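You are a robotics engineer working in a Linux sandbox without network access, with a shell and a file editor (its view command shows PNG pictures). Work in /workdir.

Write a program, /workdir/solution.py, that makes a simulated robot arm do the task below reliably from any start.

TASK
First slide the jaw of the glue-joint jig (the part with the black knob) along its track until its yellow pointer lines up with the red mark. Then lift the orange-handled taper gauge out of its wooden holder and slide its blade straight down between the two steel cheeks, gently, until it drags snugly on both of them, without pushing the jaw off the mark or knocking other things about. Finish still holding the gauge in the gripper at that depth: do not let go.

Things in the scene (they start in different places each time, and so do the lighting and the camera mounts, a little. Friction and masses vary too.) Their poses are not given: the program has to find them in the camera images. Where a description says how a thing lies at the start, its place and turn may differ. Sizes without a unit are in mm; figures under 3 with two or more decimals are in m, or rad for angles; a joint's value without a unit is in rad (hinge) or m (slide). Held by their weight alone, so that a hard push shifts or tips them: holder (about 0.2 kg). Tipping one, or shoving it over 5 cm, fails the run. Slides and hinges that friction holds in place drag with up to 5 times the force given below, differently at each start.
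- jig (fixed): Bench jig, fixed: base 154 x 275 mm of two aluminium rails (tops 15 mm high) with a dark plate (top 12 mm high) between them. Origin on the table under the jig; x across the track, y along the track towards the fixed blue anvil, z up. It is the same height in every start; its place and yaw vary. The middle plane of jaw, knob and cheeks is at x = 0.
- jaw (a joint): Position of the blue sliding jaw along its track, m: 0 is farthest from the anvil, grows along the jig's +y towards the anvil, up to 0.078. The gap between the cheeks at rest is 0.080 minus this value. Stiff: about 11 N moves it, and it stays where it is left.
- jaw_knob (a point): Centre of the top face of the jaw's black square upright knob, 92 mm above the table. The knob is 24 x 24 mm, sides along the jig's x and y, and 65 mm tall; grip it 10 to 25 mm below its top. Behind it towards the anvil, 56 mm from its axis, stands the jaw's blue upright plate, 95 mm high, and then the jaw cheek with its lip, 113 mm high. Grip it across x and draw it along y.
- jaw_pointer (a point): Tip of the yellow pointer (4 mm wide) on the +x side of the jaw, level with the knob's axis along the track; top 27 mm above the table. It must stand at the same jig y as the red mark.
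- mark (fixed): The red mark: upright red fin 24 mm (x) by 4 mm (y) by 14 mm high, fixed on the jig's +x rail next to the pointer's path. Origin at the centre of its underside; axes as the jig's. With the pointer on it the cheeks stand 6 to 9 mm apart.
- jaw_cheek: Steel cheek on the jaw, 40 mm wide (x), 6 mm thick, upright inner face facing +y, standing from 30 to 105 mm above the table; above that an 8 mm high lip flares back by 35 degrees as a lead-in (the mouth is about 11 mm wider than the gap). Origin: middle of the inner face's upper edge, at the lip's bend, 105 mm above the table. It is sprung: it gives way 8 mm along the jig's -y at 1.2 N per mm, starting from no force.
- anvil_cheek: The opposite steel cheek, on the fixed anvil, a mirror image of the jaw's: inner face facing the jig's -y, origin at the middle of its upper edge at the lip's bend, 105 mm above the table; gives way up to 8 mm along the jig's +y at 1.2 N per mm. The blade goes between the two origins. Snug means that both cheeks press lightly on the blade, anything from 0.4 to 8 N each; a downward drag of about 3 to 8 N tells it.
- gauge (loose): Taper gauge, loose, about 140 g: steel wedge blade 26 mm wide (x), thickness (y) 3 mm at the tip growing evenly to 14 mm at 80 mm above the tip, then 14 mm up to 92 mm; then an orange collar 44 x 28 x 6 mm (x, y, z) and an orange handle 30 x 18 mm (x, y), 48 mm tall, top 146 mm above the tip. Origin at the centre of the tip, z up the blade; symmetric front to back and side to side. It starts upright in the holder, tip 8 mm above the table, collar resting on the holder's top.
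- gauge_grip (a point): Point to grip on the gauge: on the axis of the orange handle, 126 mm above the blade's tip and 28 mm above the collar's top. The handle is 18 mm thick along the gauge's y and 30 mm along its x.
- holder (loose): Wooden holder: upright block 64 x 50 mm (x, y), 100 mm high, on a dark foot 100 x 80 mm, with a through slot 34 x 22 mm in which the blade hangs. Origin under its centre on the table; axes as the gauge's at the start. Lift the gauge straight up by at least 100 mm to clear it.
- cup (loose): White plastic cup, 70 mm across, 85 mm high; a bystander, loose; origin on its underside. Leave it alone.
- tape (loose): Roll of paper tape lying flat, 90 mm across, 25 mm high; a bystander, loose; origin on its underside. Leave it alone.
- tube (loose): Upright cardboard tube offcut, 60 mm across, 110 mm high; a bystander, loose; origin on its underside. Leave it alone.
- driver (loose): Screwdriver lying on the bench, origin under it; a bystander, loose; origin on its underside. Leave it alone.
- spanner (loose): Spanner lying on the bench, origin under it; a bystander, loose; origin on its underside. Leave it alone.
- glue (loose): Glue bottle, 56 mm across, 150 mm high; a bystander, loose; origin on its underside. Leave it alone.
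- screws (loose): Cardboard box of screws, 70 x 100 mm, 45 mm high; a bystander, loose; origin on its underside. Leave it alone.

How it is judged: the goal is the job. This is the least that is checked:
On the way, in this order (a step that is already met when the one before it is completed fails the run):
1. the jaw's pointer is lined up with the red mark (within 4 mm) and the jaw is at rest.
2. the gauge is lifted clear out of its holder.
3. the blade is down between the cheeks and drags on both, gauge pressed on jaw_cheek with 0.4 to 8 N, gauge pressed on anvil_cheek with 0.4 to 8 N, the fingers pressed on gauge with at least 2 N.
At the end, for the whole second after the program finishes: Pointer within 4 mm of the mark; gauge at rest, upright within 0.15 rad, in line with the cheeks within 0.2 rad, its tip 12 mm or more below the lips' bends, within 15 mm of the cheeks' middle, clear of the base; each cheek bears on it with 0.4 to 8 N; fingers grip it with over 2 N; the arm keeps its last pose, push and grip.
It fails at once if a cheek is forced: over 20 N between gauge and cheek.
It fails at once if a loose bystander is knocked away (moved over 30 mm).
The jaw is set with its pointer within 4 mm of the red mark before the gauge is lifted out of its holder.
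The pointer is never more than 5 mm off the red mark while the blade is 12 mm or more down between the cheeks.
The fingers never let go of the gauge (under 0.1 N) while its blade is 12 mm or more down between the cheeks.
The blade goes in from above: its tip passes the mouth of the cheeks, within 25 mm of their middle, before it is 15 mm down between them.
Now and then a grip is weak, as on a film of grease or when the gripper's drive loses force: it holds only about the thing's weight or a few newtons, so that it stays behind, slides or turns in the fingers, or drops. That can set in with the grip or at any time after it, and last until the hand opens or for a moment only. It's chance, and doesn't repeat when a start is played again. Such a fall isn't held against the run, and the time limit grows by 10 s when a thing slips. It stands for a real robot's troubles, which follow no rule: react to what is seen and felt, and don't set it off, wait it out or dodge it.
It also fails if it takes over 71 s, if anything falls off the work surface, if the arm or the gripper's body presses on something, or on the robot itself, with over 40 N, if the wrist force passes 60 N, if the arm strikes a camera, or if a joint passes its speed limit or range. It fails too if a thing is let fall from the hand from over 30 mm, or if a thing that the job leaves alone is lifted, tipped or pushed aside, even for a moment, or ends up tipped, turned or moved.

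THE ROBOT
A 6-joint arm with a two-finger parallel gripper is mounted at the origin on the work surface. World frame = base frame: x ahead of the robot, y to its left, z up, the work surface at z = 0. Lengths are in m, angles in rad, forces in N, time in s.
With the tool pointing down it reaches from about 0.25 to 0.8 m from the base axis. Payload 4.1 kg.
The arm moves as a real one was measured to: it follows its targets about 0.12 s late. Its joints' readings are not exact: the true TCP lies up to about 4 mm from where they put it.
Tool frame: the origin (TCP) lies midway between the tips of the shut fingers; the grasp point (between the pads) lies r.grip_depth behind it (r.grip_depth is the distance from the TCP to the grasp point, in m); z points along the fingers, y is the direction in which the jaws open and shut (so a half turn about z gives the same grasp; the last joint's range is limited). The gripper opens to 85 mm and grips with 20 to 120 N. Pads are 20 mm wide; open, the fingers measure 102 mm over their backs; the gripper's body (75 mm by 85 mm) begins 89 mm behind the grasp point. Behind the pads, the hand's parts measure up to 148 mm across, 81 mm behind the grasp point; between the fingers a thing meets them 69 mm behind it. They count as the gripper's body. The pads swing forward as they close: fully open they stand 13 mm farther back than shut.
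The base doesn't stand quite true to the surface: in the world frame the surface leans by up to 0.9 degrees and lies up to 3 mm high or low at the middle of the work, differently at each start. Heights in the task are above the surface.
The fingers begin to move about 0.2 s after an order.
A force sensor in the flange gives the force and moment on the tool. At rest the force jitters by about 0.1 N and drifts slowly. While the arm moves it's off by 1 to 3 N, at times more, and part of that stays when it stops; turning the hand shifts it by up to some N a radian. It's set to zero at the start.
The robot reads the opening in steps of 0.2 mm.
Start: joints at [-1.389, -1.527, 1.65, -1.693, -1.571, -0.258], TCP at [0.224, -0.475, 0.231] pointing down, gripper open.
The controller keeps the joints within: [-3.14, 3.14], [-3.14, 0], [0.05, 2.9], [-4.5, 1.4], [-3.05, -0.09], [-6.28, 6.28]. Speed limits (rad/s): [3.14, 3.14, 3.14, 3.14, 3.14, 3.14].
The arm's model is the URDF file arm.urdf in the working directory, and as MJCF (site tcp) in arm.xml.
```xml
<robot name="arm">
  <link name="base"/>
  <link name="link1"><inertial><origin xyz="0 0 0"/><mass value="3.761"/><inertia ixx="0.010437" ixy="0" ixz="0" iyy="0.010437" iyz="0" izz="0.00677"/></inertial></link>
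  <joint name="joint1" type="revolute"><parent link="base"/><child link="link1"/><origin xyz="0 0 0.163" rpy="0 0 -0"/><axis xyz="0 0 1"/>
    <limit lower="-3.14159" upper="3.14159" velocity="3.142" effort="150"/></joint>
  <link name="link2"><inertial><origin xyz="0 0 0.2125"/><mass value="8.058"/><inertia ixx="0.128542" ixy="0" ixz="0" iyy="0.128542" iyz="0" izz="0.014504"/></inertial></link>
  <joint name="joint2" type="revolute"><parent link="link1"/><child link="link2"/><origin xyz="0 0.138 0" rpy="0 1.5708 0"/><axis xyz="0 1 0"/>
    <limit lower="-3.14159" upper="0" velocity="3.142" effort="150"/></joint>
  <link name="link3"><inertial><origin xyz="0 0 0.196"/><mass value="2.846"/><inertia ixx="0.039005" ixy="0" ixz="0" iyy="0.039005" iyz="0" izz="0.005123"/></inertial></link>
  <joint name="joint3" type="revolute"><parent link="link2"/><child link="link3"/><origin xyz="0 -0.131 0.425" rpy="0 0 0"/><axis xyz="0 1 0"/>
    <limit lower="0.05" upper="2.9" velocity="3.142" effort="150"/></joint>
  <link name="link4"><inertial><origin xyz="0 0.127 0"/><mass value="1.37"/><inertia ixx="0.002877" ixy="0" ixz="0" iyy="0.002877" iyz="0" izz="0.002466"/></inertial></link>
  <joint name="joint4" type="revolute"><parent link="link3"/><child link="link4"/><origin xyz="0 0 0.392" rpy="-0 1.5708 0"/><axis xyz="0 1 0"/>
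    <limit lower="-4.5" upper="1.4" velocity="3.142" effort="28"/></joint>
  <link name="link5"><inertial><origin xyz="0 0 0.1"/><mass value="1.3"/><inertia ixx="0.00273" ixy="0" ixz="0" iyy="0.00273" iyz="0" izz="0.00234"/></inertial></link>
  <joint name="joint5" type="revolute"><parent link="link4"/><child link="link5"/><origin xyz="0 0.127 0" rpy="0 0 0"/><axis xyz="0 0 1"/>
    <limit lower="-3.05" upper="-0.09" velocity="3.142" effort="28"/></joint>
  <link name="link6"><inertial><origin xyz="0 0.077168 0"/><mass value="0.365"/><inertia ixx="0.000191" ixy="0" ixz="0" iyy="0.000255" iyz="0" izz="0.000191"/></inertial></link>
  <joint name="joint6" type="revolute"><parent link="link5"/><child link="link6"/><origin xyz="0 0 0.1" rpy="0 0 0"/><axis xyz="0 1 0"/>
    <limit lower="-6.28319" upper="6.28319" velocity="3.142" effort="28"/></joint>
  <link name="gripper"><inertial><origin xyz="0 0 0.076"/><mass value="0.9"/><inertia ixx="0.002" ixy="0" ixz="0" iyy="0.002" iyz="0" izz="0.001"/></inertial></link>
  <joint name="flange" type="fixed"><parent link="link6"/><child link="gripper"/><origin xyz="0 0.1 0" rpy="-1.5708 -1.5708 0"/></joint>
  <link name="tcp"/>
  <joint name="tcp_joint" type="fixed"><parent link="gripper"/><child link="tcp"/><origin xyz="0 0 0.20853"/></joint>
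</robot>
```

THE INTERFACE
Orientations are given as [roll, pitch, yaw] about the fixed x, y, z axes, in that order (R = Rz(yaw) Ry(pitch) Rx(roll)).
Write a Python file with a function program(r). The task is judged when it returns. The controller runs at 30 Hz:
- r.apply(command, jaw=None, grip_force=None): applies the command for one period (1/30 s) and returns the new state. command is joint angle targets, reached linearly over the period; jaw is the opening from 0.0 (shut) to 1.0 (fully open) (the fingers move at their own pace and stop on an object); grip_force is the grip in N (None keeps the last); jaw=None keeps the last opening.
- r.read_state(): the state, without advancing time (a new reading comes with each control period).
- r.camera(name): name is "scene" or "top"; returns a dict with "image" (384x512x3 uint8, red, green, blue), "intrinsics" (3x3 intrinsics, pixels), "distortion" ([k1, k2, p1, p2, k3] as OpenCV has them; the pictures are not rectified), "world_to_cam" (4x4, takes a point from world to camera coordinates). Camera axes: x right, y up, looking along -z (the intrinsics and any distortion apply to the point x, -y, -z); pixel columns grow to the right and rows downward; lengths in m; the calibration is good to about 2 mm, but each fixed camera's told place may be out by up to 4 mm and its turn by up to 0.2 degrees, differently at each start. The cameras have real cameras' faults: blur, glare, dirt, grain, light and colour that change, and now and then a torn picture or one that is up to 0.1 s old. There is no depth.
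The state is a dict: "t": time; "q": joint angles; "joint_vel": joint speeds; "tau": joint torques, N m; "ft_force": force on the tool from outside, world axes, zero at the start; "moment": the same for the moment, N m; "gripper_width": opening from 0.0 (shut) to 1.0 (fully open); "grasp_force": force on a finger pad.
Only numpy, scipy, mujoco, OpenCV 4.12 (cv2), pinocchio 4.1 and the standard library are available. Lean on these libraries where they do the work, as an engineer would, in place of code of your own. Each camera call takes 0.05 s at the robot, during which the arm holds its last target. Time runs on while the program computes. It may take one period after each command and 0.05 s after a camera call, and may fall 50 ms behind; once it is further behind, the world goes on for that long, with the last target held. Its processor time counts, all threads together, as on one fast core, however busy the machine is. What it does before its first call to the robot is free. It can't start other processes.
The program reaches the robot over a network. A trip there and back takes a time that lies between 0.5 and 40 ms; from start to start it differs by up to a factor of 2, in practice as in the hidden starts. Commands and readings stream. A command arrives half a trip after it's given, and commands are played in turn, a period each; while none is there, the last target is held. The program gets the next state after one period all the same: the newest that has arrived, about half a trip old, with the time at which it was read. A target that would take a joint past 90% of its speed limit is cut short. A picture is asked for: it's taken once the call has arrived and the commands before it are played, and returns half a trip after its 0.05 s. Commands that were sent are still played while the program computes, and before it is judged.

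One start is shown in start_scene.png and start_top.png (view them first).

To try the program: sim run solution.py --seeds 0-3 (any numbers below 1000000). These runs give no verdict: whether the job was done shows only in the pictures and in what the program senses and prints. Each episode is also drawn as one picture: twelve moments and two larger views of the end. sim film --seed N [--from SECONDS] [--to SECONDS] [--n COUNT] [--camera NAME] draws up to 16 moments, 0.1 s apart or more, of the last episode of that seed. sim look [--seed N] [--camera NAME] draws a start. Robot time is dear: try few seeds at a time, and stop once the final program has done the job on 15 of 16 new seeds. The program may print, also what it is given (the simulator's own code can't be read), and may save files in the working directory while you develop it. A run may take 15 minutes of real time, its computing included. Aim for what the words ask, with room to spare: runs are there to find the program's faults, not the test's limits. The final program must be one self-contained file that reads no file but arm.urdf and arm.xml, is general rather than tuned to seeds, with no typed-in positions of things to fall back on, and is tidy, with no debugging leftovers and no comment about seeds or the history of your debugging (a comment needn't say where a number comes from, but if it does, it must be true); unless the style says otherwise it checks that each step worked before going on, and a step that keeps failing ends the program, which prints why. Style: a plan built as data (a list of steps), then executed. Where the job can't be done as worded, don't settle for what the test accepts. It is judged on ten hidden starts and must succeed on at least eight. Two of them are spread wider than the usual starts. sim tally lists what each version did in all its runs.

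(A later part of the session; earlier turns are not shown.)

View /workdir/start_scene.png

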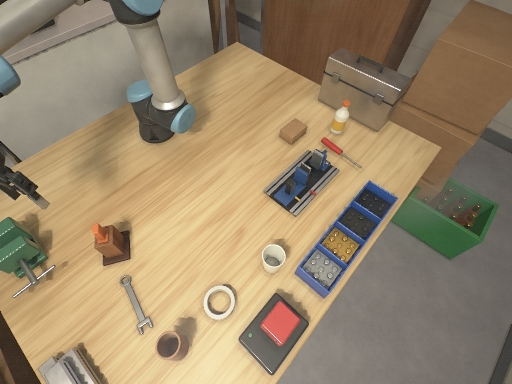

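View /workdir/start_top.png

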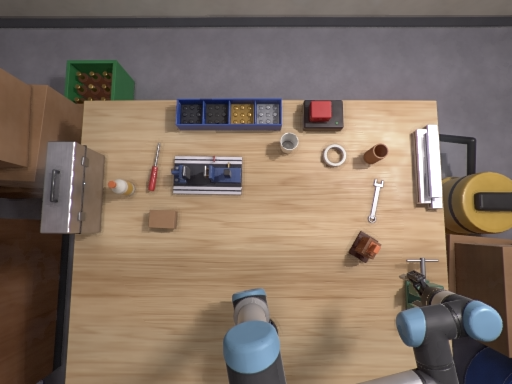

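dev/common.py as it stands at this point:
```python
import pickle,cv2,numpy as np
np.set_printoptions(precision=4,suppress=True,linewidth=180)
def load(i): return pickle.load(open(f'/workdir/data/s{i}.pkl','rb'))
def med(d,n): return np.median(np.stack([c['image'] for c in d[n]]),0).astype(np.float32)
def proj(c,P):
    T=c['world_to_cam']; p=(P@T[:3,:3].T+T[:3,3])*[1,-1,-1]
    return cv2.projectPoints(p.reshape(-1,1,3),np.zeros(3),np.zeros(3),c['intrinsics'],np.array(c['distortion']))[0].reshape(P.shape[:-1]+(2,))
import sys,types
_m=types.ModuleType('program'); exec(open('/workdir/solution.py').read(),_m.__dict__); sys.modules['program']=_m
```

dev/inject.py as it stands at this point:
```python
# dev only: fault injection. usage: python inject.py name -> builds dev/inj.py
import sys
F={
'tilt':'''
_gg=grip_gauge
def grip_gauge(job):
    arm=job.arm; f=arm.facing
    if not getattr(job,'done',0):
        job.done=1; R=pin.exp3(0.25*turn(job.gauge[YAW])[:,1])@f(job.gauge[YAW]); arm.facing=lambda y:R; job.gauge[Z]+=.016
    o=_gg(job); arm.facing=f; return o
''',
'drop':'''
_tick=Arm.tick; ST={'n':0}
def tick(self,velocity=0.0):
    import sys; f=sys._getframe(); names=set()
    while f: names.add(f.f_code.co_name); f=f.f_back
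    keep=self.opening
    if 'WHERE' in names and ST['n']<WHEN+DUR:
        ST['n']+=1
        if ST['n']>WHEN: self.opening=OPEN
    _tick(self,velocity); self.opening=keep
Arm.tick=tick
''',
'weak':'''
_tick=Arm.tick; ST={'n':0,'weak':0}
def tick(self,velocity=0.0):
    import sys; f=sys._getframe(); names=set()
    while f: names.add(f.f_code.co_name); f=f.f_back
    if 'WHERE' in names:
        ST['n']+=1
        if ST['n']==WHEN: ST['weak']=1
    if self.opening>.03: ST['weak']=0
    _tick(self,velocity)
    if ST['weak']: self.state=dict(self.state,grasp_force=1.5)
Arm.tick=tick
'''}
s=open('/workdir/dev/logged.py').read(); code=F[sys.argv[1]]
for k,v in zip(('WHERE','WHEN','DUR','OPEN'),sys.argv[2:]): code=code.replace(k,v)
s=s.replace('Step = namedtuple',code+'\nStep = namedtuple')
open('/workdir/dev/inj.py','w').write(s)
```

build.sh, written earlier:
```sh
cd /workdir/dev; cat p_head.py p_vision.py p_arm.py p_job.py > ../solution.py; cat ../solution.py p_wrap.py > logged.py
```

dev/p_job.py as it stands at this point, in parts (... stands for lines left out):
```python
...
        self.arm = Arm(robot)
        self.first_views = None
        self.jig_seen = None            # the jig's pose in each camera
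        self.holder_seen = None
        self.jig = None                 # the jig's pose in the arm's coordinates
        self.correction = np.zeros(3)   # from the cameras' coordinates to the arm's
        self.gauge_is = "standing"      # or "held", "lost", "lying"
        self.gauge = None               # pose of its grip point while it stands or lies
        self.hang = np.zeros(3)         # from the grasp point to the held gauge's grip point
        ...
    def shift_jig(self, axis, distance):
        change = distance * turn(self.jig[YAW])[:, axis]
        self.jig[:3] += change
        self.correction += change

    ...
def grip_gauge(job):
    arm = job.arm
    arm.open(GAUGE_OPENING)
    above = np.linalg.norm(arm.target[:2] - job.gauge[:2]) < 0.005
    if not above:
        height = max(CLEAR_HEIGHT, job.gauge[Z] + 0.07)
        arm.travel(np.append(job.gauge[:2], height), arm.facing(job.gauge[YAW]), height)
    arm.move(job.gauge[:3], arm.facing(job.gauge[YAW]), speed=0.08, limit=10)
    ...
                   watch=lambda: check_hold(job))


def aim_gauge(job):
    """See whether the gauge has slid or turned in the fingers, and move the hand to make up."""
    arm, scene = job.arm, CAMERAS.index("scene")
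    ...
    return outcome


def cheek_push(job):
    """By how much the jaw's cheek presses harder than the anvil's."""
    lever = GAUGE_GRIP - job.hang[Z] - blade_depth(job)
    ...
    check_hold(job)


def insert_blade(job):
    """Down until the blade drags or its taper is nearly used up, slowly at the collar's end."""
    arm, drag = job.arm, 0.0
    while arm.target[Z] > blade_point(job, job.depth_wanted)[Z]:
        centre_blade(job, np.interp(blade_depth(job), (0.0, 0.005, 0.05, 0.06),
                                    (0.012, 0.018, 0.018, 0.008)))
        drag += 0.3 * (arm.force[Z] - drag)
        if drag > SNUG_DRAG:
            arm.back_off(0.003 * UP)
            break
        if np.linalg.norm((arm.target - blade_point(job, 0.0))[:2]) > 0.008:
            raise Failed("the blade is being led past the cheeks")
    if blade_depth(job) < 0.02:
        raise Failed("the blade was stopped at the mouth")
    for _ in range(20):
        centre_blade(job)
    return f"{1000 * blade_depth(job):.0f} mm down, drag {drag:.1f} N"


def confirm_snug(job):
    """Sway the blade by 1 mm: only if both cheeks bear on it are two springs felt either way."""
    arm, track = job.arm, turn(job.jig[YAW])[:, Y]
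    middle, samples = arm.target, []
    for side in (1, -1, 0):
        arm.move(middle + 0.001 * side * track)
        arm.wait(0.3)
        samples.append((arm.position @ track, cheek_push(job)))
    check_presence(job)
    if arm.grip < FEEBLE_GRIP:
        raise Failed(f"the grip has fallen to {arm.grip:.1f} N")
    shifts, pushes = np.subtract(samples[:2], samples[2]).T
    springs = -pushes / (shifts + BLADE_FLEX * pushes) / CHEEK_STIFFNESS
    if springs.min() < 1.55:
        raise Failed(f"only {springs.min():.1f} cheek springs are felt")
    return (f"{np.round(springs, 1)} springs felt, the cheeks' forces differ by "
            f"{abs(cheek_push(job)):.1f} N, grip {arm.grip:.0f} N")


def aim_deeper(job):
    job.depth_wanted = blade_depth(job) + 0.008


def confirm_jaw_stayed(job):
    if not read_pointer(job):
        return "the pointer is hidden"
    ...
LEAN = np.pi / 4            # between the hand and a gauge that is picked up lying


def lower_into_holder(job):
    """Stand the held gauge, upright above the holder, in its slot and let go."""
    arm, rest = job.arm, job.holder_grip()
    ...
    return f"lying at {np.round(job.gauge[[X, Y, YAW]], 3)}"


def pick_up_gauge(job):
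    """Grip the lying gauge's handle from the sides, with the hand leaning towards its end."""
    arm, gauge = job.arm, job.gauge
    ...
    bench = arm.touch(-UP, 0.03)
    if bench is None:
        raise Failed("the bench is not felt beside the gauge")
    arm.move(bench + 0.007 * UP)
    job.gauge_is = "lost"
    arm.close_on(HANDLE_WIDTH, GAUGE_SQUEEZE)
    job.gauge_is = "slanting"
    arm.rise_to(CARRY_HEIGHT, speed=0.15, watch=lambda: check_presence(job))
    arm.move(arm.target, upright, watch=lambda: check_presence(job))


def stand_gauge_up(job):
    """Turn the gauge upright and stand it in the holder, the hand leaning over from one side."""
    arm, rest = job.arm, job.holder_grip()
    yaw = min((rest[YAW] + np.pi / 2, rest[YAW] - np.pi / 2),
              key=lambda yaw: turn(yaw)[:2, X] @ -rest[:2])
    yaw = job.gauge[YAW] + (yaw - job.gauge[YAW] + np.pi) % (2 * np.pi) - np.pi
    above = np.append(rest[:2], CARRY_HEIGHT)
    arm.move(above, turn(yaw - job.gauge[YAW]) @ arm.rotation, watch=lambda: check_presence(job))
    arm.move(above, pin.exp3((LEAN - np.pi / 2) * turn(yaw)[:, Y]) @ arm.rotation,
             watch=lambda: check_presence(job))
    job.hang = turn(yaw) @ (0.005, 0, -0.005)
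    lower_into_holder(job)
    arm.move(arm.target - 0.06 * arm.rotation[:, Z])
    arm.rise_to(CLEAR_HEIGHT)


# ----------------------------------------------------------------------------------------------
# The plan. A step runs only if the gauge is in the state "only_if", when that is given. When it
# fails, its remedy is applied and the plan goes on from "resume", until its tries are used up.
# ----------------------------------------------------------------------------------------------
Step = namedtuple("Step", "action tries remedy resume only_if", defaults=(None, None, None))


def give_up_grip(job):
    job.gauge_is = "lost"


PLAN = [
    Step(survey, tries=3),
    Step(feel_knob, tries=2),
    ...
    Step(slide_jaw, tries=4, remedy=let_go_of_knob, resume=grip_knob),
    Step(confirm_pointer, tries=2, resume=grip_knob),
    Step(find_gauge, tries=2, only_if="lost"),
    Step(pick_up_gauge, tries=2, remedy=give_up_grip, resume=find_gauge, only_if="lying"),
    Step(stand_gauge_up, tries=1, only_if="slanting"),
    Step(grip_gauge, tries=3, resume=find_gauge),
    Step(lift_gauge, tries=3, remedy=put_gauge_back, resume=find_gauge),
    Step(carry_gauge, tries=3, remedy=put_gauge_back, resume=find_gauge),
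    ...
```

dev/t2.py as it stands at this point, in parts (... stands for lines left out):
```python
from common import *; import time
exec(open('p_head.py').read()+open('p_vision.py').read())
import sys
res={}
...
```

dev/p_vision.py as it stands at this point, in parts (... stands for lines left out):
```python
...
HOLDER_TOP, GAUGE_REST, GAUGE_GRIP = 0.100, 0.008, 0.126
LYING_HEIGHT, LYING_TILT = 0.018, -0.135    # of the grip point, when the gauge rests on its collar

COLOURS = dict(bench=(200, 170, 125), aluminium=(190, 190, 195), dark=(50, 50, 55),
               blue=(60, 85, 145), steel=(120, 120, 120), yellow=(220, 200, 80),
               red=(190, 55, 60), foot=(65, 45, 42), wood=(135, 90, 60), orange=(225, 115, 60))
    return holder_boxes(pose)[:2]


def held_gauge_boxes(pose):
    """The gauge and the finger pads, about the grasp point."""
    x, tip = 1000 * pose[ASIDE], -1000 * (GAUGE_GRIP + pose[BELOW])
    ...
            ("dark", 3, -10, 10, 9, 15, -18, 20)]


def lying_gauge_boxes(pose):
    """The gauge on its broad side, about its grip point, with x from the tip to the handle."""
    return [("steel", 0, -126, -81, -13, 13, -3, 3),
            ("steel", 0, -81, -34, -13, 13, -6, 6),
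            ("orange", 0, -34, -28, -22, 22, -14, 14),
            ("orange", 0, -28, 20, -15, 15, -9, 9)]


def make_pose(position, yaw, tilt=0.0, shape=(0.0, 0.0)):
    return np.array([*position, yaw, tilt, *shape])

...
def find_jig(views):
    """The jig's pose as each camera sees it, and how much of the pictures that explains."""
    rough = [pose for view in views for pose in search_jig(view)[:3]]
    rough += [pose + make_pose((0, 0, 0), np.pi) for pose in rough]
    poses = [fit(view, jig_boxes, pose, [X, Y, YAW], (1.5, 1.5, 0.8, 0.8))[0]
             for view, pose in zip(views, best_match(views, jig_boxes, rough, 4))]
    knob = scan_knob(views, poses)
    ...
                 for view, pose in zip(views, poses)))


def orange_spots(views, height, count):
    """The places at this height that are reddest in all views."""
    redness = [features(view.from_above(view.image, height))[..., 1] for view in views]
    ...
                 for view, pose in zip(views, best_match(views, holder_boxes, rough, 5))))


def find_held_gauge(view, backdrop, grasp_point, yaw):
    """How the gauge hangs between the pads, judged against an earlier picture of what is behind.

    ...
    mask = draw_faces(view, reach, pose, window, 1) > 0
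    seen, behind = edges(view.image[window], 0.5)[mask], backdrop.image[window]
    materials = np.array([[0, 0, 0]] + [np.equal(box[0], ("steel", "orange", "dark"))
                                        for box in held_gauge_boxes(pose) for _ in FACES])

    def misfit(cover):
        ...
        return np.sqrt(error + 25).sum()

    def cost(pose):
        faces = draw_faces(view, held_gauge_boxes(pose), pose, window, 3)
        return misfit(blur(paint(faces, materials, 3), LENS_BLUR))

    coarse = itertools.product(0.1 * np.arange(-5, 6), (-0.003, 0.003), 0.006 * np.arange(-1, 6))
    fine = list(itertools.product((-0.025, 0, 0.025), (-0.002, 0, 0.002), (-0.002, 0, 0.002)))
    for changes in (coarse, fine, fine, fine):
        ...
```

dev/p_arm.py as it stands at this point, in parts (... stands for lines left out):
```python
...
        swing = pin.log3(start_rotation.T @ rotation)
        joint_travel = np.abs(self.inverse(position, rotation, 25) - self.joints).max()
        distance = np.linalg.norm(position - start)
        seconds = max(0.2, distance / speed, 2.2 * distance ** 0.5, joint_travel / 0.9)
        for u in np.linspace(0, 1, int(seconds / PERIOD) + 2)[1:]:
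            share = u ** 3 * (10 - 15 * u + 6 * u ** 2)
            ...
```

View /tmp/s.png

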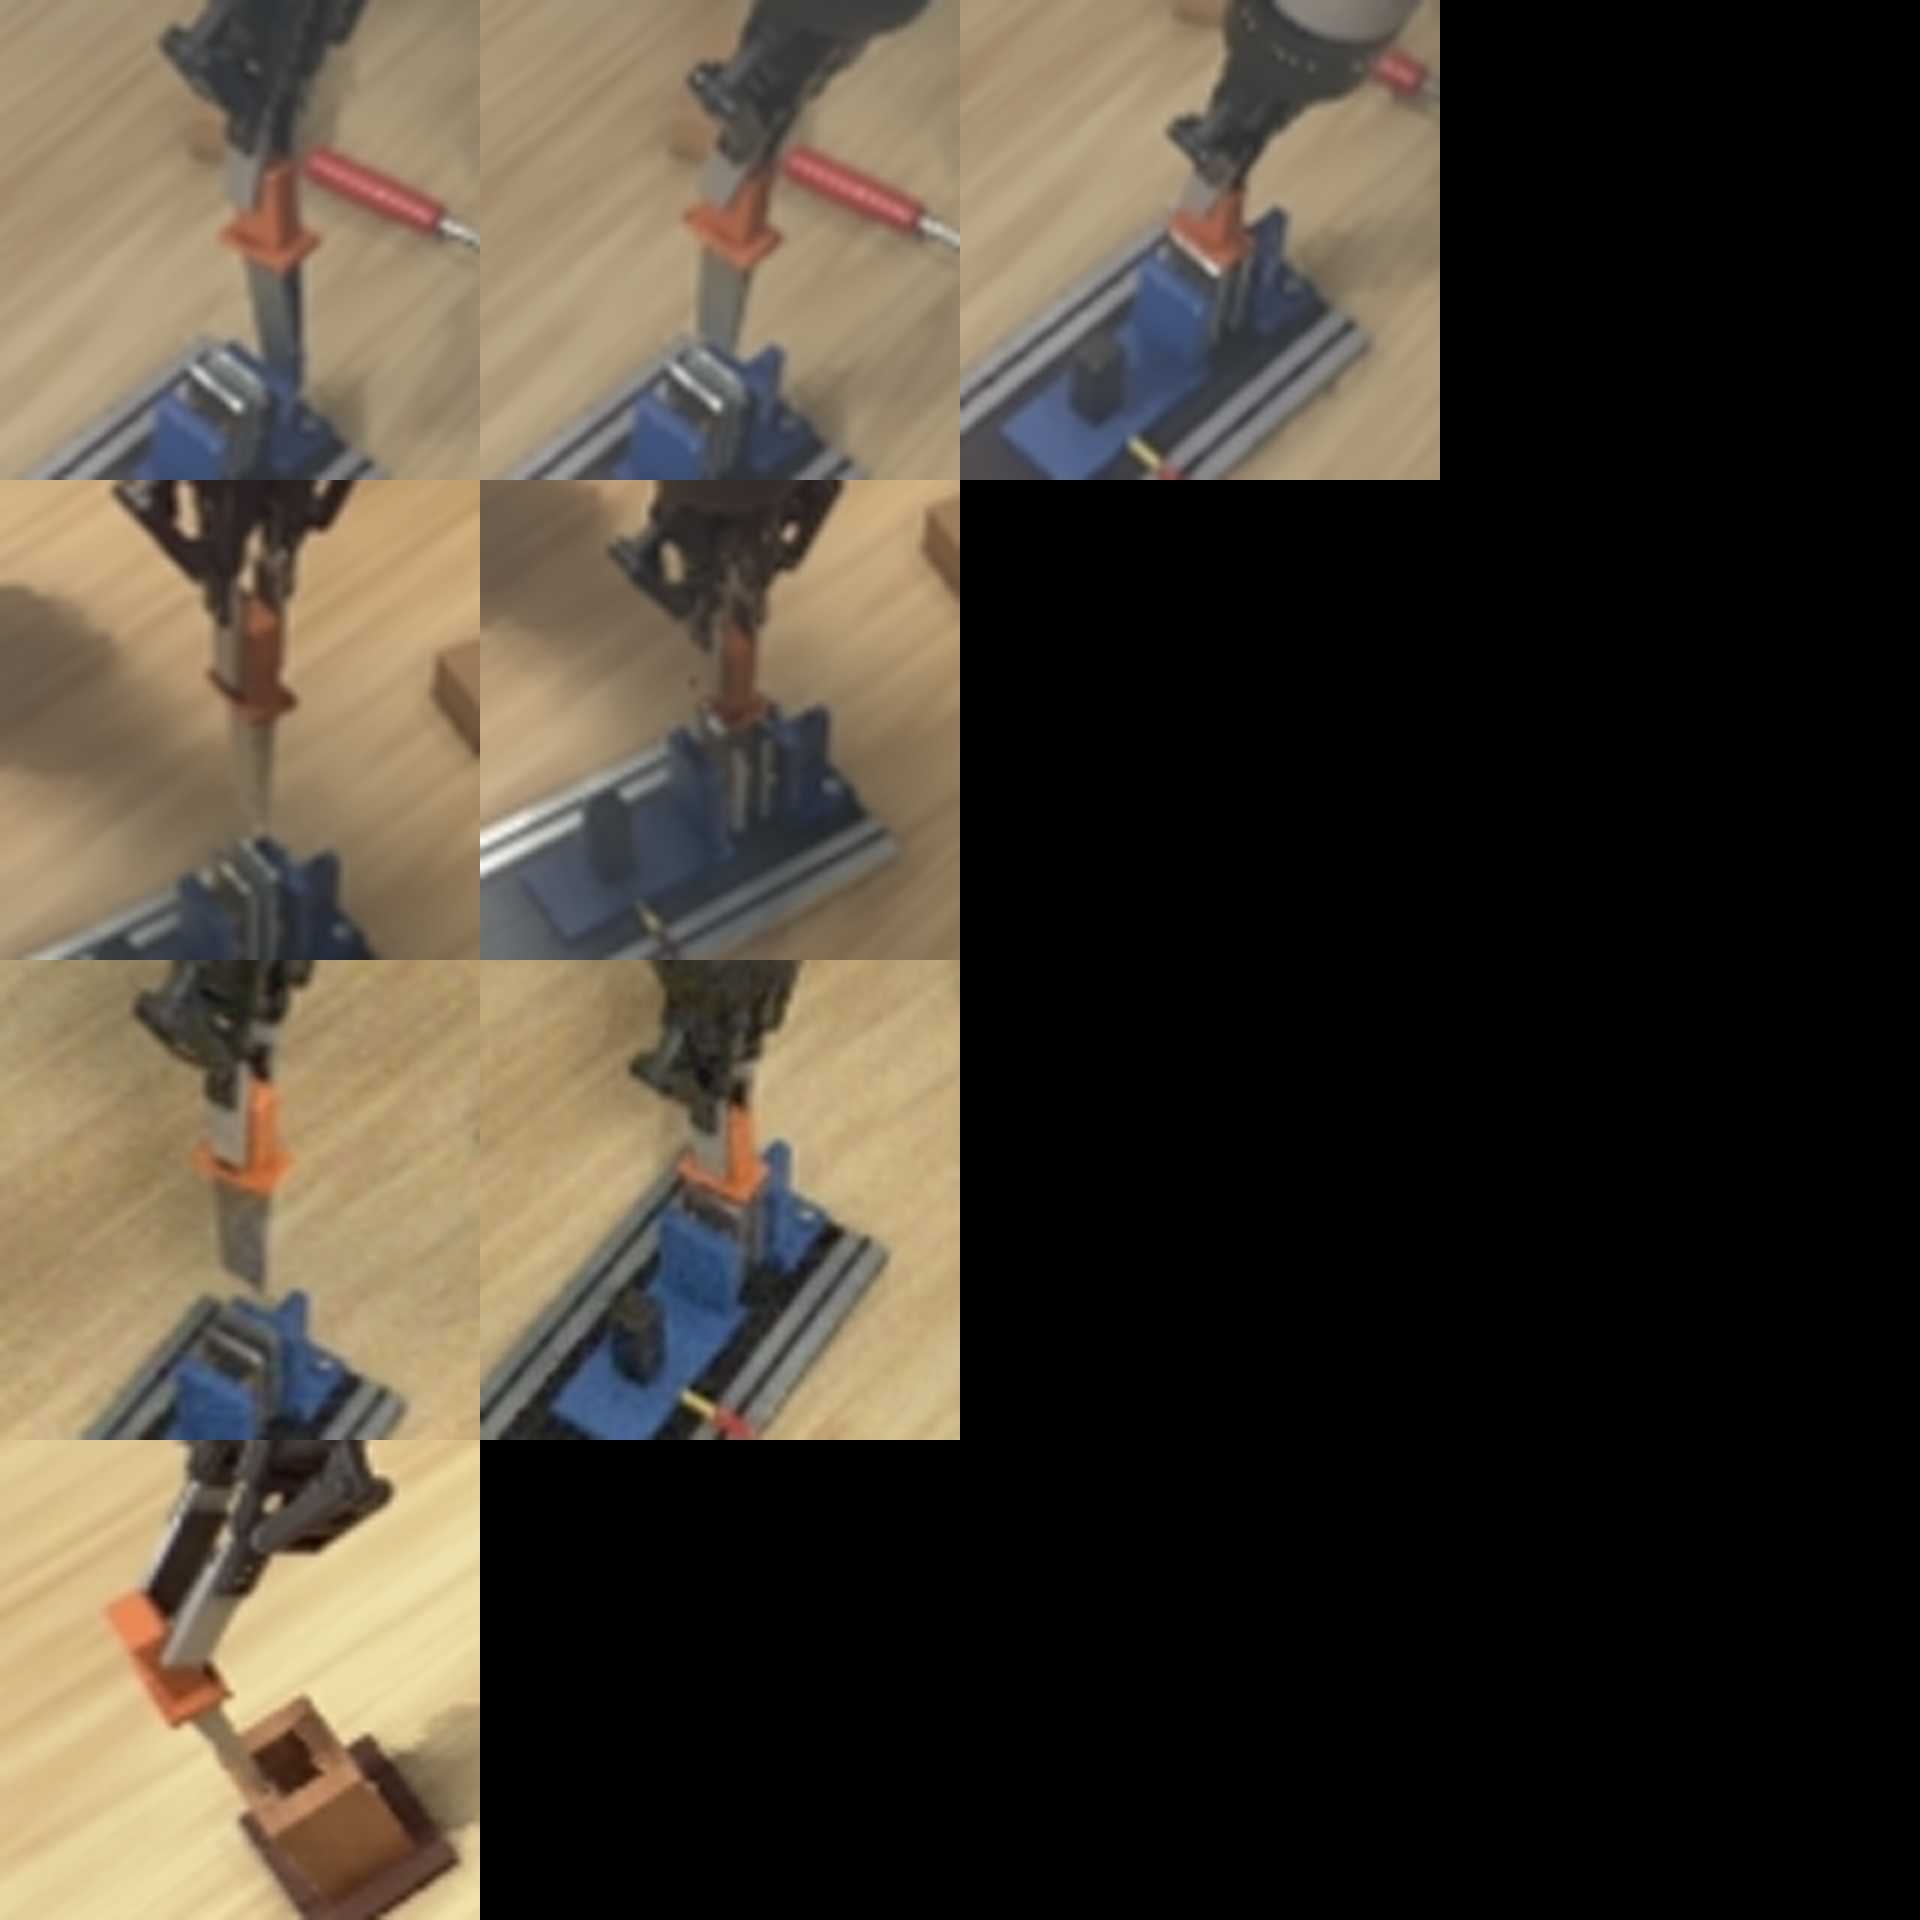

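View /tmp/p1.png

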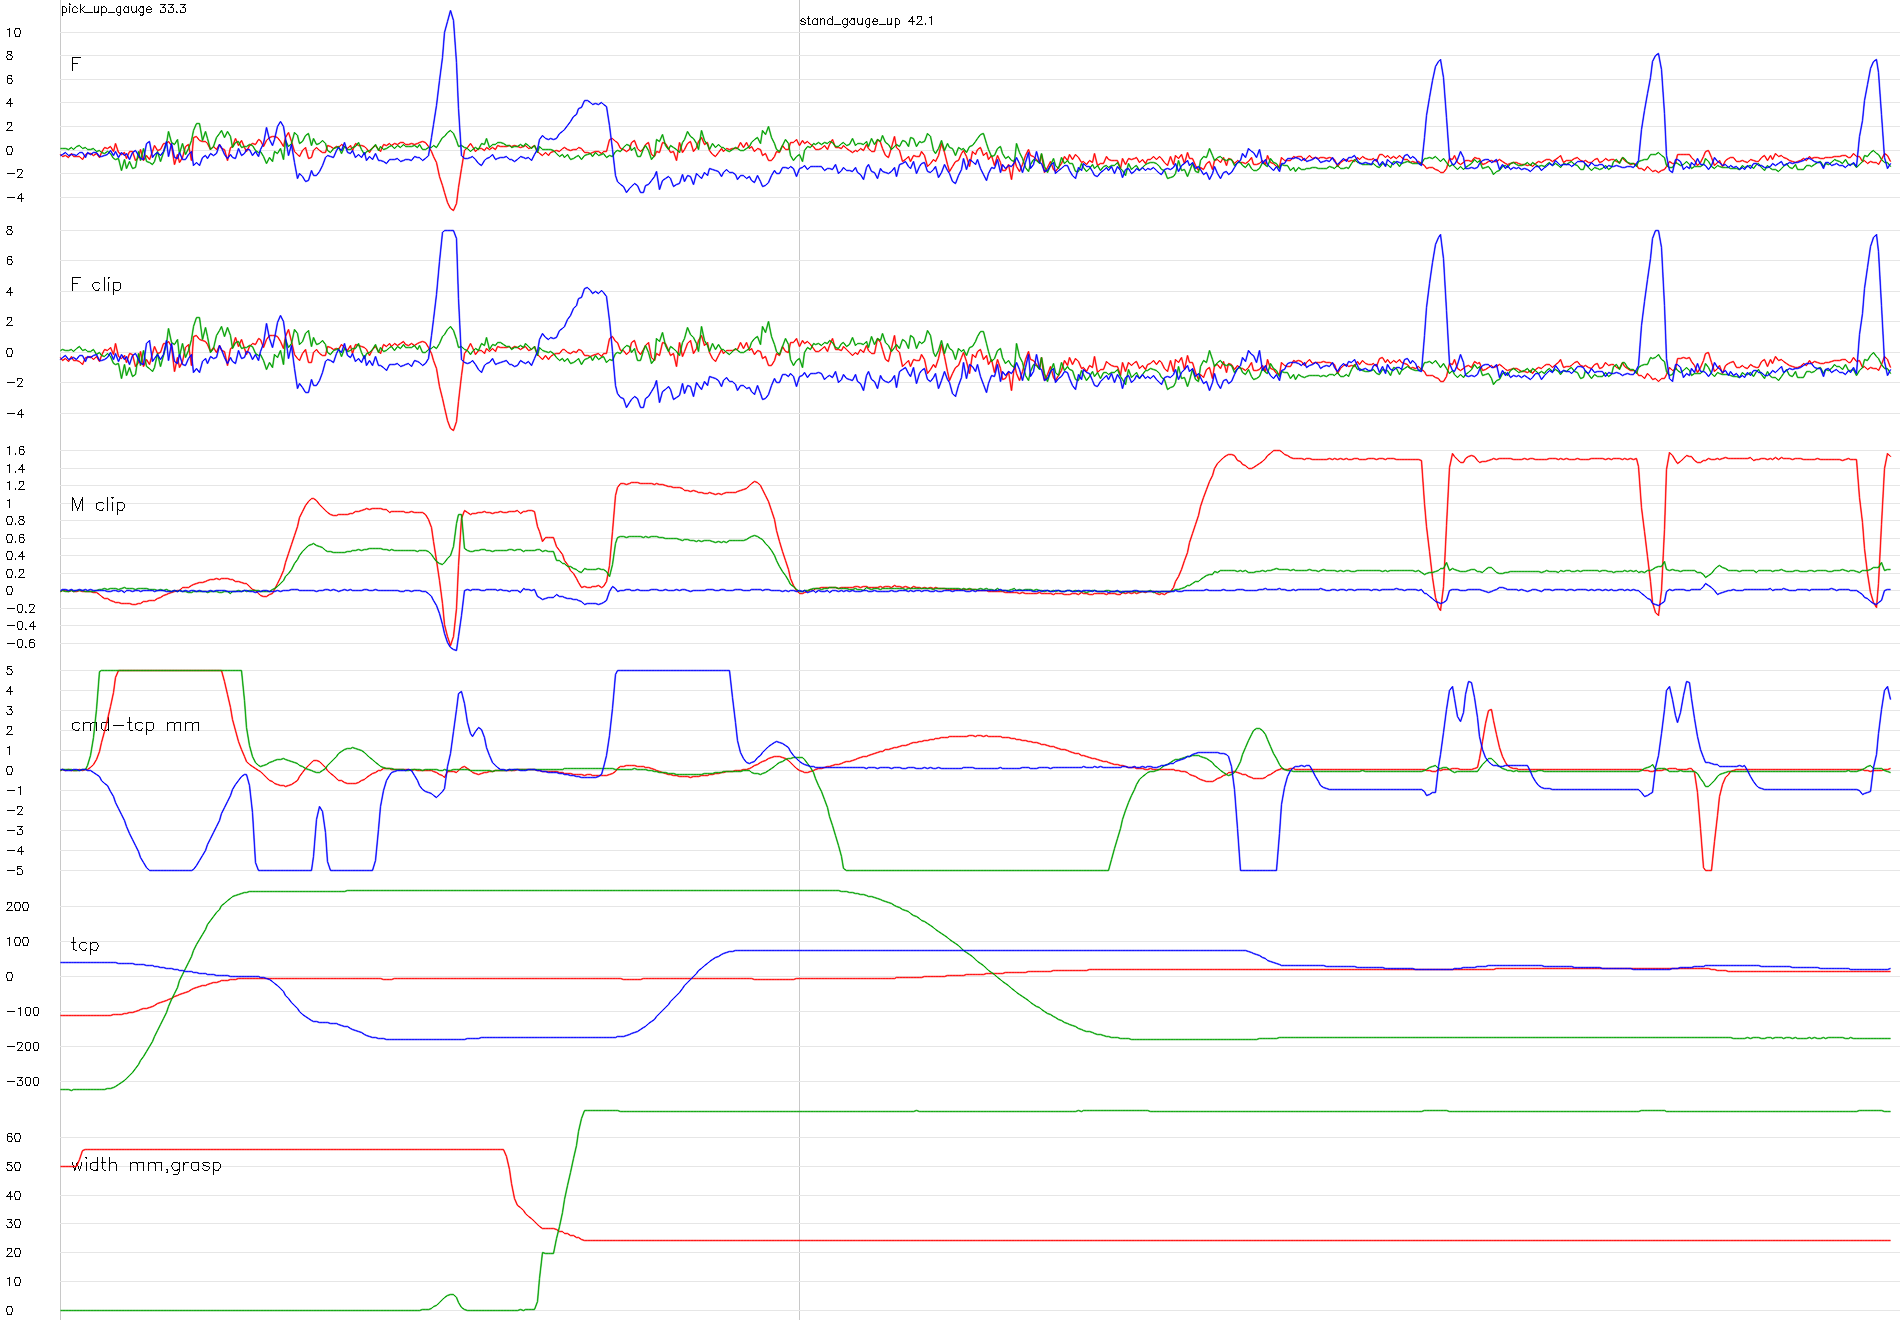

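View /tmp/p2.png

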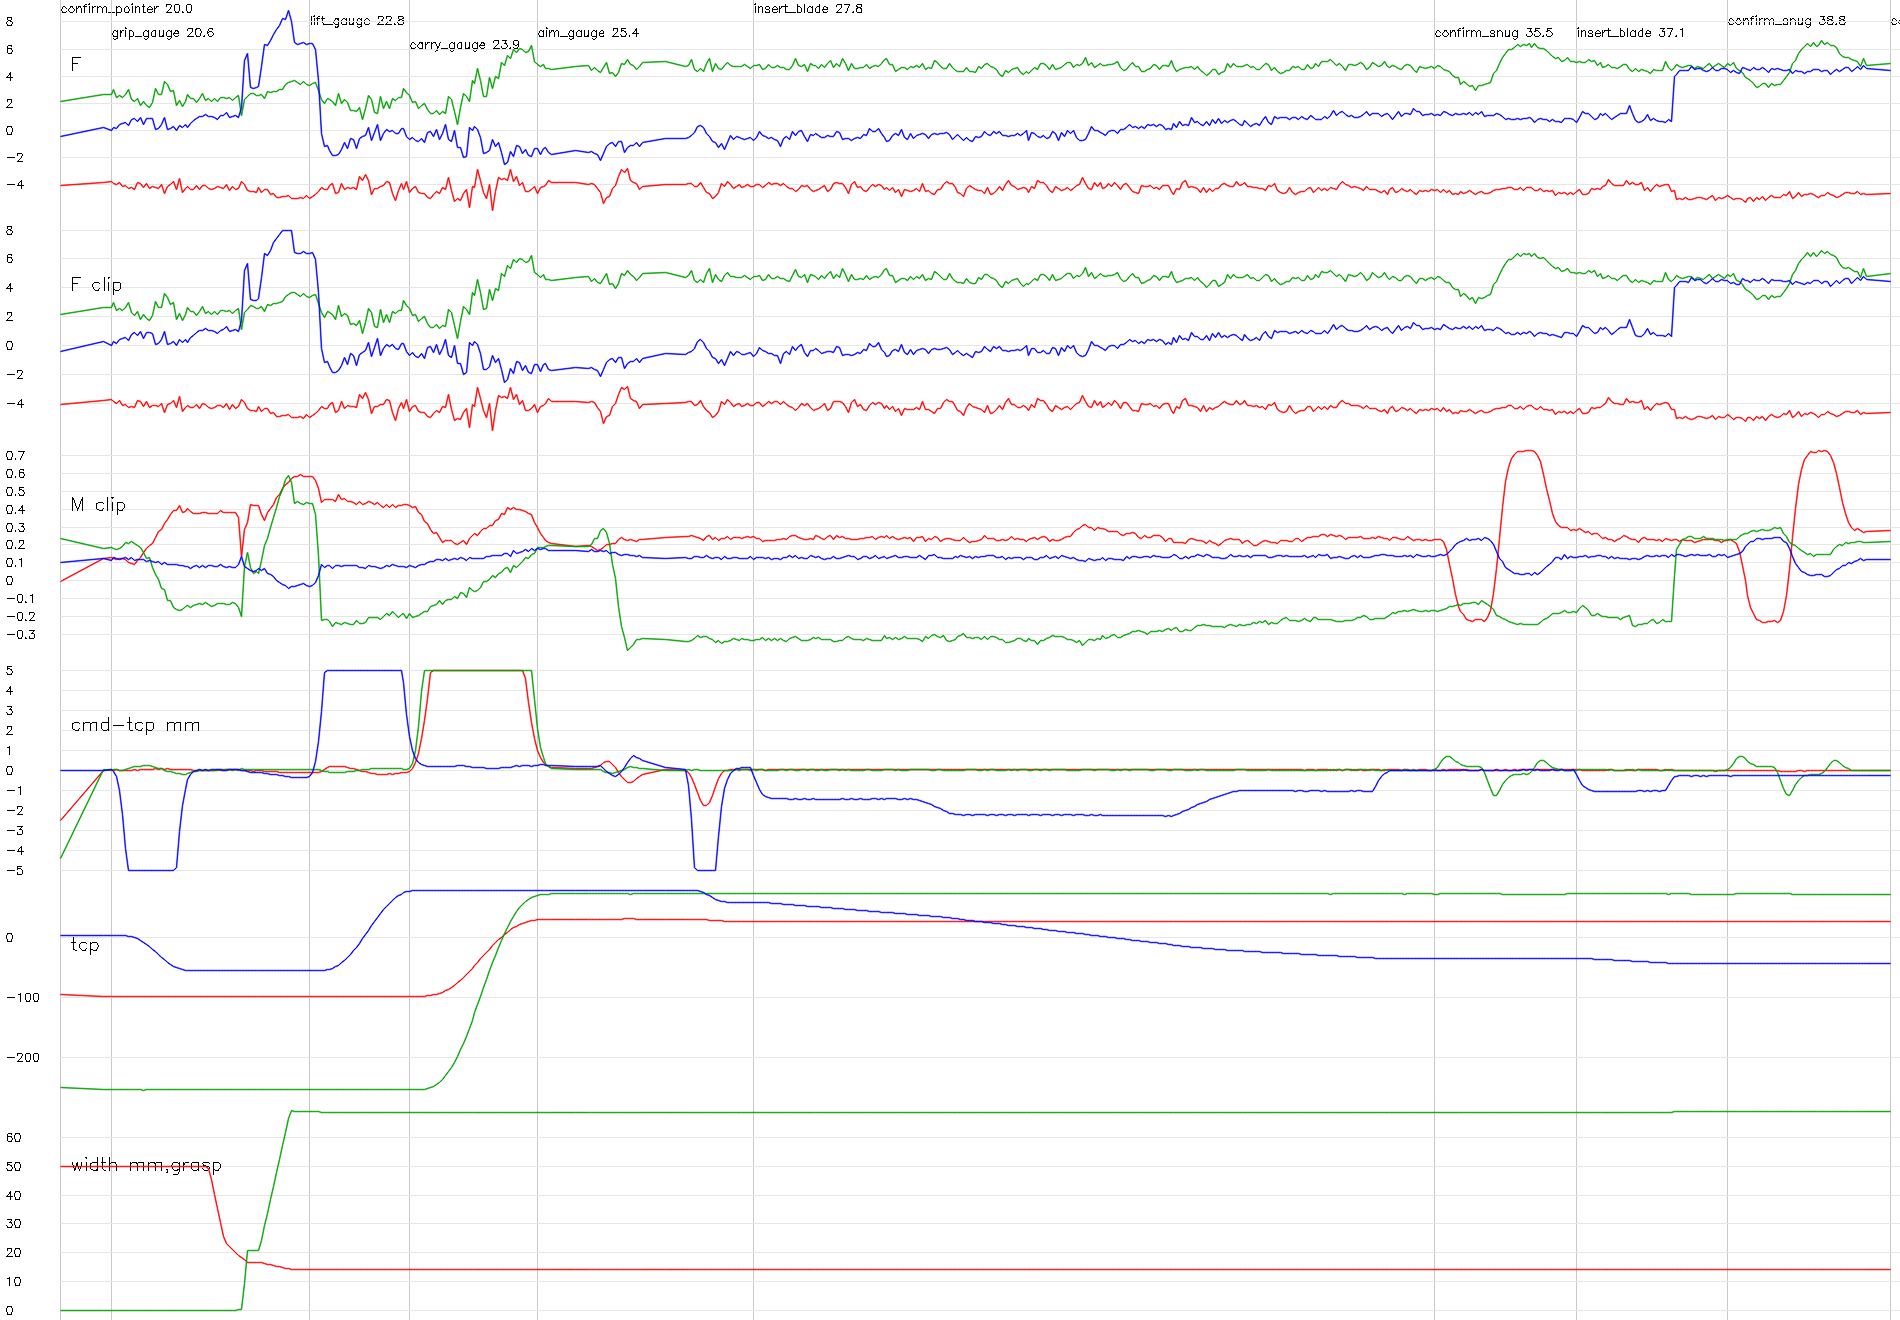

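```bash
cd /workdir/dev; python - <<'E'
from common import *
d=pickle.load(open('../data/r_470_213.pkl','rb')); L=[l for l in d['log'] if l['tag']=='pick_up_gauge']; print(min(l['tcp'][2] for l in L), d['job']['correction'],d['job']['gauge'])
s=open('p_vision.py').read()
a=s.index('def held_gauge_boxes'); b=s.index('def lying_gauge_boxes')
s=s[:a]+'''def held_gauge_boxes(pose, edgewise):
    """The gauge and the finger pads about the grasp point; edgewise, they hold its narrow sides."""
    x, tip = 1000 * pose[ASIDE], -1000 * (GAUGE_GRIP + pose[BELOW])
    boxes = []
    for layer, (material, *halves, low, high) in enumerate(GAUGE_PARTS):
        along, across = halves[::-1] if edgewise else halves
        boxes.append((material, layer, x - along, x + along, -across, across, tip + low, tip + high))
    return boxes + [("dark", layer, -10, 10, y, y + 6, -18, 20) for y in (across, -across - 6)]


'''+s[b:]
a=s.index('    return [("steel", 0, -126'); b=s.index('def make_pose')
s=s[:a]+'''    tip = -1000 * GAUGE_GRIP
    return [(material, 0, tip + low, tip + high, -width, width, -thickness, thickness)
            for material, width, thickness, low, high in GAUGE_PARTS]


'''+s[b:]
s=s.replace('''COLOURS = dict(''','''# Material, half width, half thickness, and from where to where above the tip, in mm.
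GAUGE_PARTS = [("steel", 13, 3, 0, 45), ("steel", 13, 6, 45, 92),
               ("orange", 22, 14, 92, 98), ("orange", 15, 9, 98, 146)]
COLOURS = dict(''')
s=s.replace("def find_held_gauge(view, backdrop, grasp_point, yaw):","def find_held_gauge(view, backdrop, grasp_point, yaw, edgewise):")
s=s.replace("for box in held_gauge_boxes(pose) for","for box in held_gauge_boxes(pose, edgewise) for").replace("draw_faces(view, held_gauge_boxes(pose), pose","draw_faces(view, held_gauge_boxes(pose, edgewise), pose")
s=s.replace("coarse = itertools.product(0.1 * np.arange(-5, 6), (-0.003, 0.003), 0.006 * np.arange(-1, 6))","coarse = itertools.product(0.1 * np.arange(-5, 6), (-0.006, 0, 0.006), 0.006 * np.arange(-1, 6))")
s=s.replace('''def orange_spots(''','''def find_empty_holder(views, last_pose):
    poses = best_match(views, empty_holder_boxes, [last_pose], 8)
    return zip(*(fit(view, empty_holder_boxes, pose, [X, Y, YAW])
                 for view, pose in zip(views, poses)))


def orange_spots(''')
s=s.replace('''    rough += [pose + make_pose((0, 0, 0), np.pi) for pose in rough]
''','''    rough += [pose - make_pose((0, 0, 0), np.copysign(np.pi, pose[YAW])) for pose in rough]
''')
open('p_vision.py','w').write(s)

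s=open('p_arm.py').read()
s=s.replace("joint_travel / 0.9)","joint_travel / 1.1)")
open('p_arm.py','w').write(s)

s=open('p_job.py').read()
s=s.replace('''"standing"      # or "held", "lost", "lying"''','''"standing"      # or "held", "lost", "lying", "picked up"''').replace('"slanting"','"picked up"')
s=s.replace('''        self.holder_seen = None
''','''        self.holder_seen = None         # the holder's pose in the cameras' coordinates
''')
a=s.index('def aim_gauge'); b=s.index('def cheek_push')
s=s[:a]+'''def sight_gauge(job, yaw, expected=(0, 0, 0), edgewise=False):
    """Look how the gauge hangs and turn the hand until it is upright; None if it is not seen."""
    arm, scene = job.arm, CAMERAS.index("scene")
    for _ in range(3):
        arm.wait(0.2)
        point = arm.position + expected + job.jig_seen[scene][:3] - job.jig[:3]
        pose, explained = find_held_gauge(arm.look(["scene"])[0], job.first_views[scene], point,
                                          yaw, edgewise)
        check_hold(job)
        if explained < 0.12:
            return None
        if abs(pose[TILT]) < 0.06:
            return pose
        arm.move(arm.target, pin.exp3(-pose[TILT] * turn(yaw)[:, Y]) @ arm.rotation)
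    raise Failed("the gauge does not stay upright")


def aim_gauge(job):
    """Make up for a gauge that has slid or turned in the fingers, and bring it over the mouth."""
    pose = sight_gauge(job, job.jig[YAW])
    if pose is None:
        outcome = "not seen clearly, taken to sit as it was gripped"
    else:
        # One camera cannot tell well a step aside from one along the track, so half is applied;
        # and a gauge slides down in the fingers, not up.
        job.hang = turn(job.jig[YAW]) @ (0.5 * pose[ASIDE], 0, -max(pose[BELOW], 0))
        outcome = (f"it hangs {1000 * pose[ASIDE]:.0f} mm aside, {1000 * pose[BELOW]:.0f} mm low, "
                   f"tilted {pose[TILT]:.2f} rad")
    job.arm.move(blade_point(job, -0.020), speed=0.06, watch=lambda: check_hold(job))
    job.arm.tare()
    job.depth_wanted = SNUG_DEPTH
    return outcome


'''+s[b:]
a=s.index('def insert_blade'); b=s.index('def confirm_jaw_stayed')
s=s[:a]+'''def insert_blade(job):
    """Down until the blade drags or its taper is nearly used up, slowest as the collar nears."""
    arm, drag = job.arm, 0.0
    while blade_depth(job) < job.depth_wanted and drag < SNUG_DRAG:
        centre_blade(job, np.interp(blade_depth(job), (0.0, 0.005, 0.05, 0.06),
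                                    (0.012, 0.018, 0.018, 0.008)))
        drag += 0.3 * (arm.force[Z] - drag)
        if np.linalg.norm((arm.target - blade_point(job, 0.0))[:2]) > 0.008:
            raise Failed("the blade is being led past the cheeks")
    arm.back_off(0.003 * UP if drag >= SNUG_DRAG else 0.0)
    if blade_depth(job) < 0.02:
        raise Failed("the blade was stopped at the mouth")
    for _ in range(15):
        centre_blade(job)
    return f"{1000 * blade_depth(job):.0f} mm down, drag {drag:.1f} N"


def confirm_snug(job):
    """Sway the centred blade by 1 mm: two springs are felt only if both cheeks bear on it."""
    arm, track = job.arm, turn(job.jig[YAW])[:, Y]
    middle, samples = arm.target, []
    for side in (1, -1):
        arm.move(middle + 0.001 * side * track)
        arm.wait(0.3)
        samples.append((arm.position @ track, cheek_push(job)))
    arm.move(middle)
    arm.wait(0.2)
    for _ in range(10):
        centre_blade(job)
    shift, push = np.subtract(*samples)
    springs = -push / (shift + BLADE_FLEX * push) / CHEEK_STIFFNESS
    outcome = (f"{springs:.1f} cheek springs felt, their forces differ by "
               f"{abs(cheek_push(job)):.1f} N, grip {arm.grip:.0f} N")
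    if springs < 1.6 or abs(cheek_push(job)) > 1.0 or arm.grip < FEEBLE_GRIP:
        raise Failed(outcome)
    return outcome


def aim_deeper(job):
    job.depth_wanted = blade_depth(job) + 0.006


'''+s[b:]
a=s.index('def lower_into_holder'); b=s.index('def pick_up_gauge')
s=s[:a]+'''def set_down(job, point, doubt):
    """Lower the gauge till it rests, with the hand within doubt of the point, and let go."""
    arm = job.arm
    if arm.target[Z] > point[Z] + doubt:
        arm.move(point + doubt * UP, speed=0.06, limit=6, watch=lambda: check_presence(job))
    contact = arm.touch(-UP, arm.target[Z] - point[Z] + 0.003)
    if contact is not None:
        arm.move(contact + 0.001 * UP)
    check_presence(job)
    arm.open(GAUGE_OPENING)
    job.gauge_is = "standing"


def lower_into_holder(job, doubt):
    """Feel for the slot with the held gauge, which is upright above the holder, and set it down."""
    arm, job.gauge = job.arm, job.holder_grip()
    for aside in (0.0, 0.004, -0.004):
        point = place(job.gauge, [aside, 0, 0]) - job.hang
        start = point + (HOLDER_TOP - GAUGE_REST + doubt) * UP
        arm.travel(start, None, start[Z], speed=0.08)
        if arm.touch(-UP, doubt + 0.007) is None:
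            return set_down(job, point, doubt)
    raise Failed("the blade does not find the holder's slot")


def put_gauge_back(job):
    """If the gauge is still in the hand, return it to the holder to be gripped afresh."""
    arm, rest = job.arm, job.holder_grip()
    try:
        check_presence(job)
        if np.linalg.norm(arm.target[:2] - job.gauge[:2]) < 0.002:
            set_down(job, job.gauge[:3], 0.025)
        else:
            jaws = arm.rotation[:, Y]
            swing = turn((rest[YAW] - np.arctan2(jaws[Y], jaws[X])) % np.pi - np.pi / 2)
            job.hang = swing @ job.hang
            arm.travel(np.append(rest[:2], CARRY_HEIGHT), swing @ arm.rotation, CARRY_HEIGHT,
                       speed=0.2, watch=lambda: check_presence(job))
            lower_into_holder(job, 0.025)
    except Failed:
        if job.gauge_is != "lost":
            raise
    return f"the gauge is {job.gauge_is}"


def look_again(job):
    job.gauge_is = "lost"


def find_gauge(job):
    """Look where the gauge has got to: in the holder, between the cheeks or on the bench."""
    job.arm.open(GAUGE_OPENING)
    go_home(job)
    views = job.arm.look()
    handle = find_new_orange(views, job.first_views)
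    cheeks = blade_point(job, 0.0) + job.hang

    def stands_at(point):
        return handle[Z] > HOLDER_TOP and np.linalg.norm(handle[:2] - point[:2]) < 0.025

    if handle is None or stands_at(job.holder_seen):
        job.holder_seen = combine("holder", *find_holder(views))
        job.gauge_is, job.gauge = "standing", job.holder_grip()
        return "in the holder"
    if stands_at(cheeks):
        x, _, z = job.in_jig(handle + job.correction)
        point = place(job.jig, [x, job.in_jig(cheeks)[Y], z + 0.005])
        job.gauge_is, job.gauge = "standing", make_pose(point, job.jig[YAW])
        return "between the cheeks"
    if handle[Z] > LYING_HEIGHT + 0.015:
        raise Failed(f"the gauge has fallen on top of something, at {np.round(handle, 3)}")
    job.holder_seen = combine("holder", *find_empty_holder(views, job.holder_seen))
    job.gauge = job.for_arm(combine("gauge", *find_lying_gauge(views, handle)))
    job.gauge_is = "lying"
    return f"lying at {np.round(job.gauge[[X, Y, YAW]], 3)}"


'''+s[b:]
s=s.replace('''    arm.move(bench + 0.007 * UP)
    job.gauge_is = "lost"
''','''    arm.move(bench + 0.004 * UP)
''')
a=s.index('def stand_gauge_up'); b=s.index('# ------',a)
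s=s[:a]+'''def stand_gauge_up(job):
    """Turn the gauge upright and stand it in the holder, the hand leaning in from the base."""
    arm, rest = job.arm, job.holder_grip()
    yaw = max(rest[YAW] + np.pi / 2, rest[YAW] - np.pi / 2,
              key=lambda yaw: turn(yaw)[:2, X] @ rest[:2])
    above = np.append(rest[:2], CARRY_HEIGHT)
    for swing in (turn(yaw - job.gauge[YAW]), pin.exp3((LEAN - np.pi / 2) * turn(yaw)[:, Y])):
        arm.move(above, swing @ arm.rotation, watch=lambda: check_presence(job))
    expected = turn(yaw) @ (0.008, 0, 0)
    pose = sight_gauge(job, yaw, expected, edgewise=True)
    if pose is None:
        raise Failed("the gauge cannot be seen in the hand")
    job.hang = expected + turn(yaw) @ (pose[ASIDE] - GAUGE_GRIP * pose[TILT], 0, -pose[BELOW])
    lower_into_holder(job, 0.010)
    arm.move(arm.target - 0.06 * arm.rotation[:, Z])
    arm.rise_to(CLEAR_HEIGHT)


'''+s[b:]
s=s.replace('''def give_up_grip(job):
    job.gauge_is = "lost"


''','').replace("give_up_grip","look_again").replace('''(None, None, None))


PLAN''','''(None, None, None))

PLAN''')
s=s.replace("Step(grip_gauge, tries=3, resume=find_gauge)","Step(grip_gauge, tries=3)")
s=s.replace('''    above = np.linalg.norm(arm.target[:2] - job.gauge[:2]) < 0.005
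    if not above:
''','''    if np.linalg.norm(arm.target[:2] - job.gauge[:2]) > 0.008:
''')
open('p_job.py','w').write(s)
E
sh build.sh; cd ..
cat > dev/t.sh <<'E'
s=$1; shift; cd /workdir; python dev/inject.py "$@"; echo "=== $*"; sim run dev/inj.py --seeds $s | grep -v "printed\|survey\|_knob:\|slide_jaw:\|confirm_pointer:\| run$"
E
sh dev/t.sh 19 drop carry_gauge 28 12 0.04; sh dev/t.sh 20 drop insert_blade 30 12 0.04; sh dev/t.sh 21 weak insert_blade 90
```

```text
0.028826427734309906 [-0.0023 -0.0016 -0.0003] [ 0.4485  0.058   0.0178  1.8085 -0.135   0.      0.    ]
=== drop carry_gauge 28 12 0.04
seed 19: ran (35.41 s, 2.72 s of it while the program computed)
  peaks (forces smoothed over 0.04 s; joint_speed as a share of its limit): {'wrist_N': 24.37, 'joint_speed': 0.67}
     25.1 s  grip_gauge: 69 N
     26.4 s  lift_gauge: done
     27.8 s  carry_gauge: FAILED, the grip has fallen to 0.0 N
     28.2 s  put_gauge_back: the gauge is lost
     32.3 s  find_gauge: FAILED, nothing in the pictures looks like the gauge
     33.4 s  find_gauge: FAILED, nothing in the pictures looks like the gauge
    Stopped: find_gauge does not work, for the reason above.
    r_470_213
seed 19 drawn, picture: /workdir/pics/film_79_19.png
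=== drop insert_blade 30 12 0.04
seed 20: ran (44.52 s, 1.29 s of it while the program computed)
  peaks (forces smoothed over 0.04 s; joint_speed as a share of its limit): {'wrist_N': 23.71, 'joint_speed': 0.63}
     23.3 s  grip_gauge: 69 N
     24.6 s  lift_gauge: done
     27.0 s  carry_gauge: done
     28.6 s  aim_gauge: it hangs 0 mm aside, -10 mm low, tilted -0.03 rad
     30.0 s  insert_blade: FAILED, the grip has fallen to 0.0 N
     30.5 s  put_gauge_back: the gauge is lost
     33.9 s  find_gauge: between the cheeks
     38.8 s  grip_gauge: FAILED, the fingers stand 24 mm apart, not 18
     40.8 s  grip_gauge: FAILED, the fingers stand 24 mm apart, not 18
     42.9 s  grip_gauge: FAILED, the fingers stand 24 mm apart, not 18
    Stopped: grip_gauge does not work, for the reason above.
    r_507_101
seed 20 drawn, picture: /workdir/pics/film_80_20.png
=== weak insert_blade 90
seed 21: ran (66.34 s, 2.8 s of it while the program computed)
  peaks (forces smoothed over 0.04 s; joint_speed as a share of its limit): {'wrist_N': 28.3, 'joint_speed': 0.63}
     25.4 s  grip_gauge: 69 N
     26.6 s  lift_gauge: done
     28.9 s  carry_gauge: done
     30.5 s  aim_gauge: it hangs 4 mm aside, -10 mm low, tilted -0.03 rad
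     33.7 s  insert_blade: FAILED, the grip has fallen to 1.5 N
     47.7 s  put_gauge_back: the gauge is standing
     49.4 s  grip_gauge: 69 N
     50.7 s  lift_gauge: done
     53.0 s  carry_gauge: done
     54.6 s  aim_gauge: it hangs 2 mm aside, -8 mm low, tilted 0.00 rad
     62.5 s  insert_blade: 74 mm down, drag 1.5 N
     64.3 s  confirm_snug: 2.0 cheek springs felt, their forces differ by 0.0 N, grip 69 N
     64.6 s  confirm_jaw_stayed: pointer +0.9 mm from the mark
    Finished: the gauge is held snug between the cheeks.
    r_467_149
seed 21 drawn, picture: /workdir/pics/film_81_21.png
```

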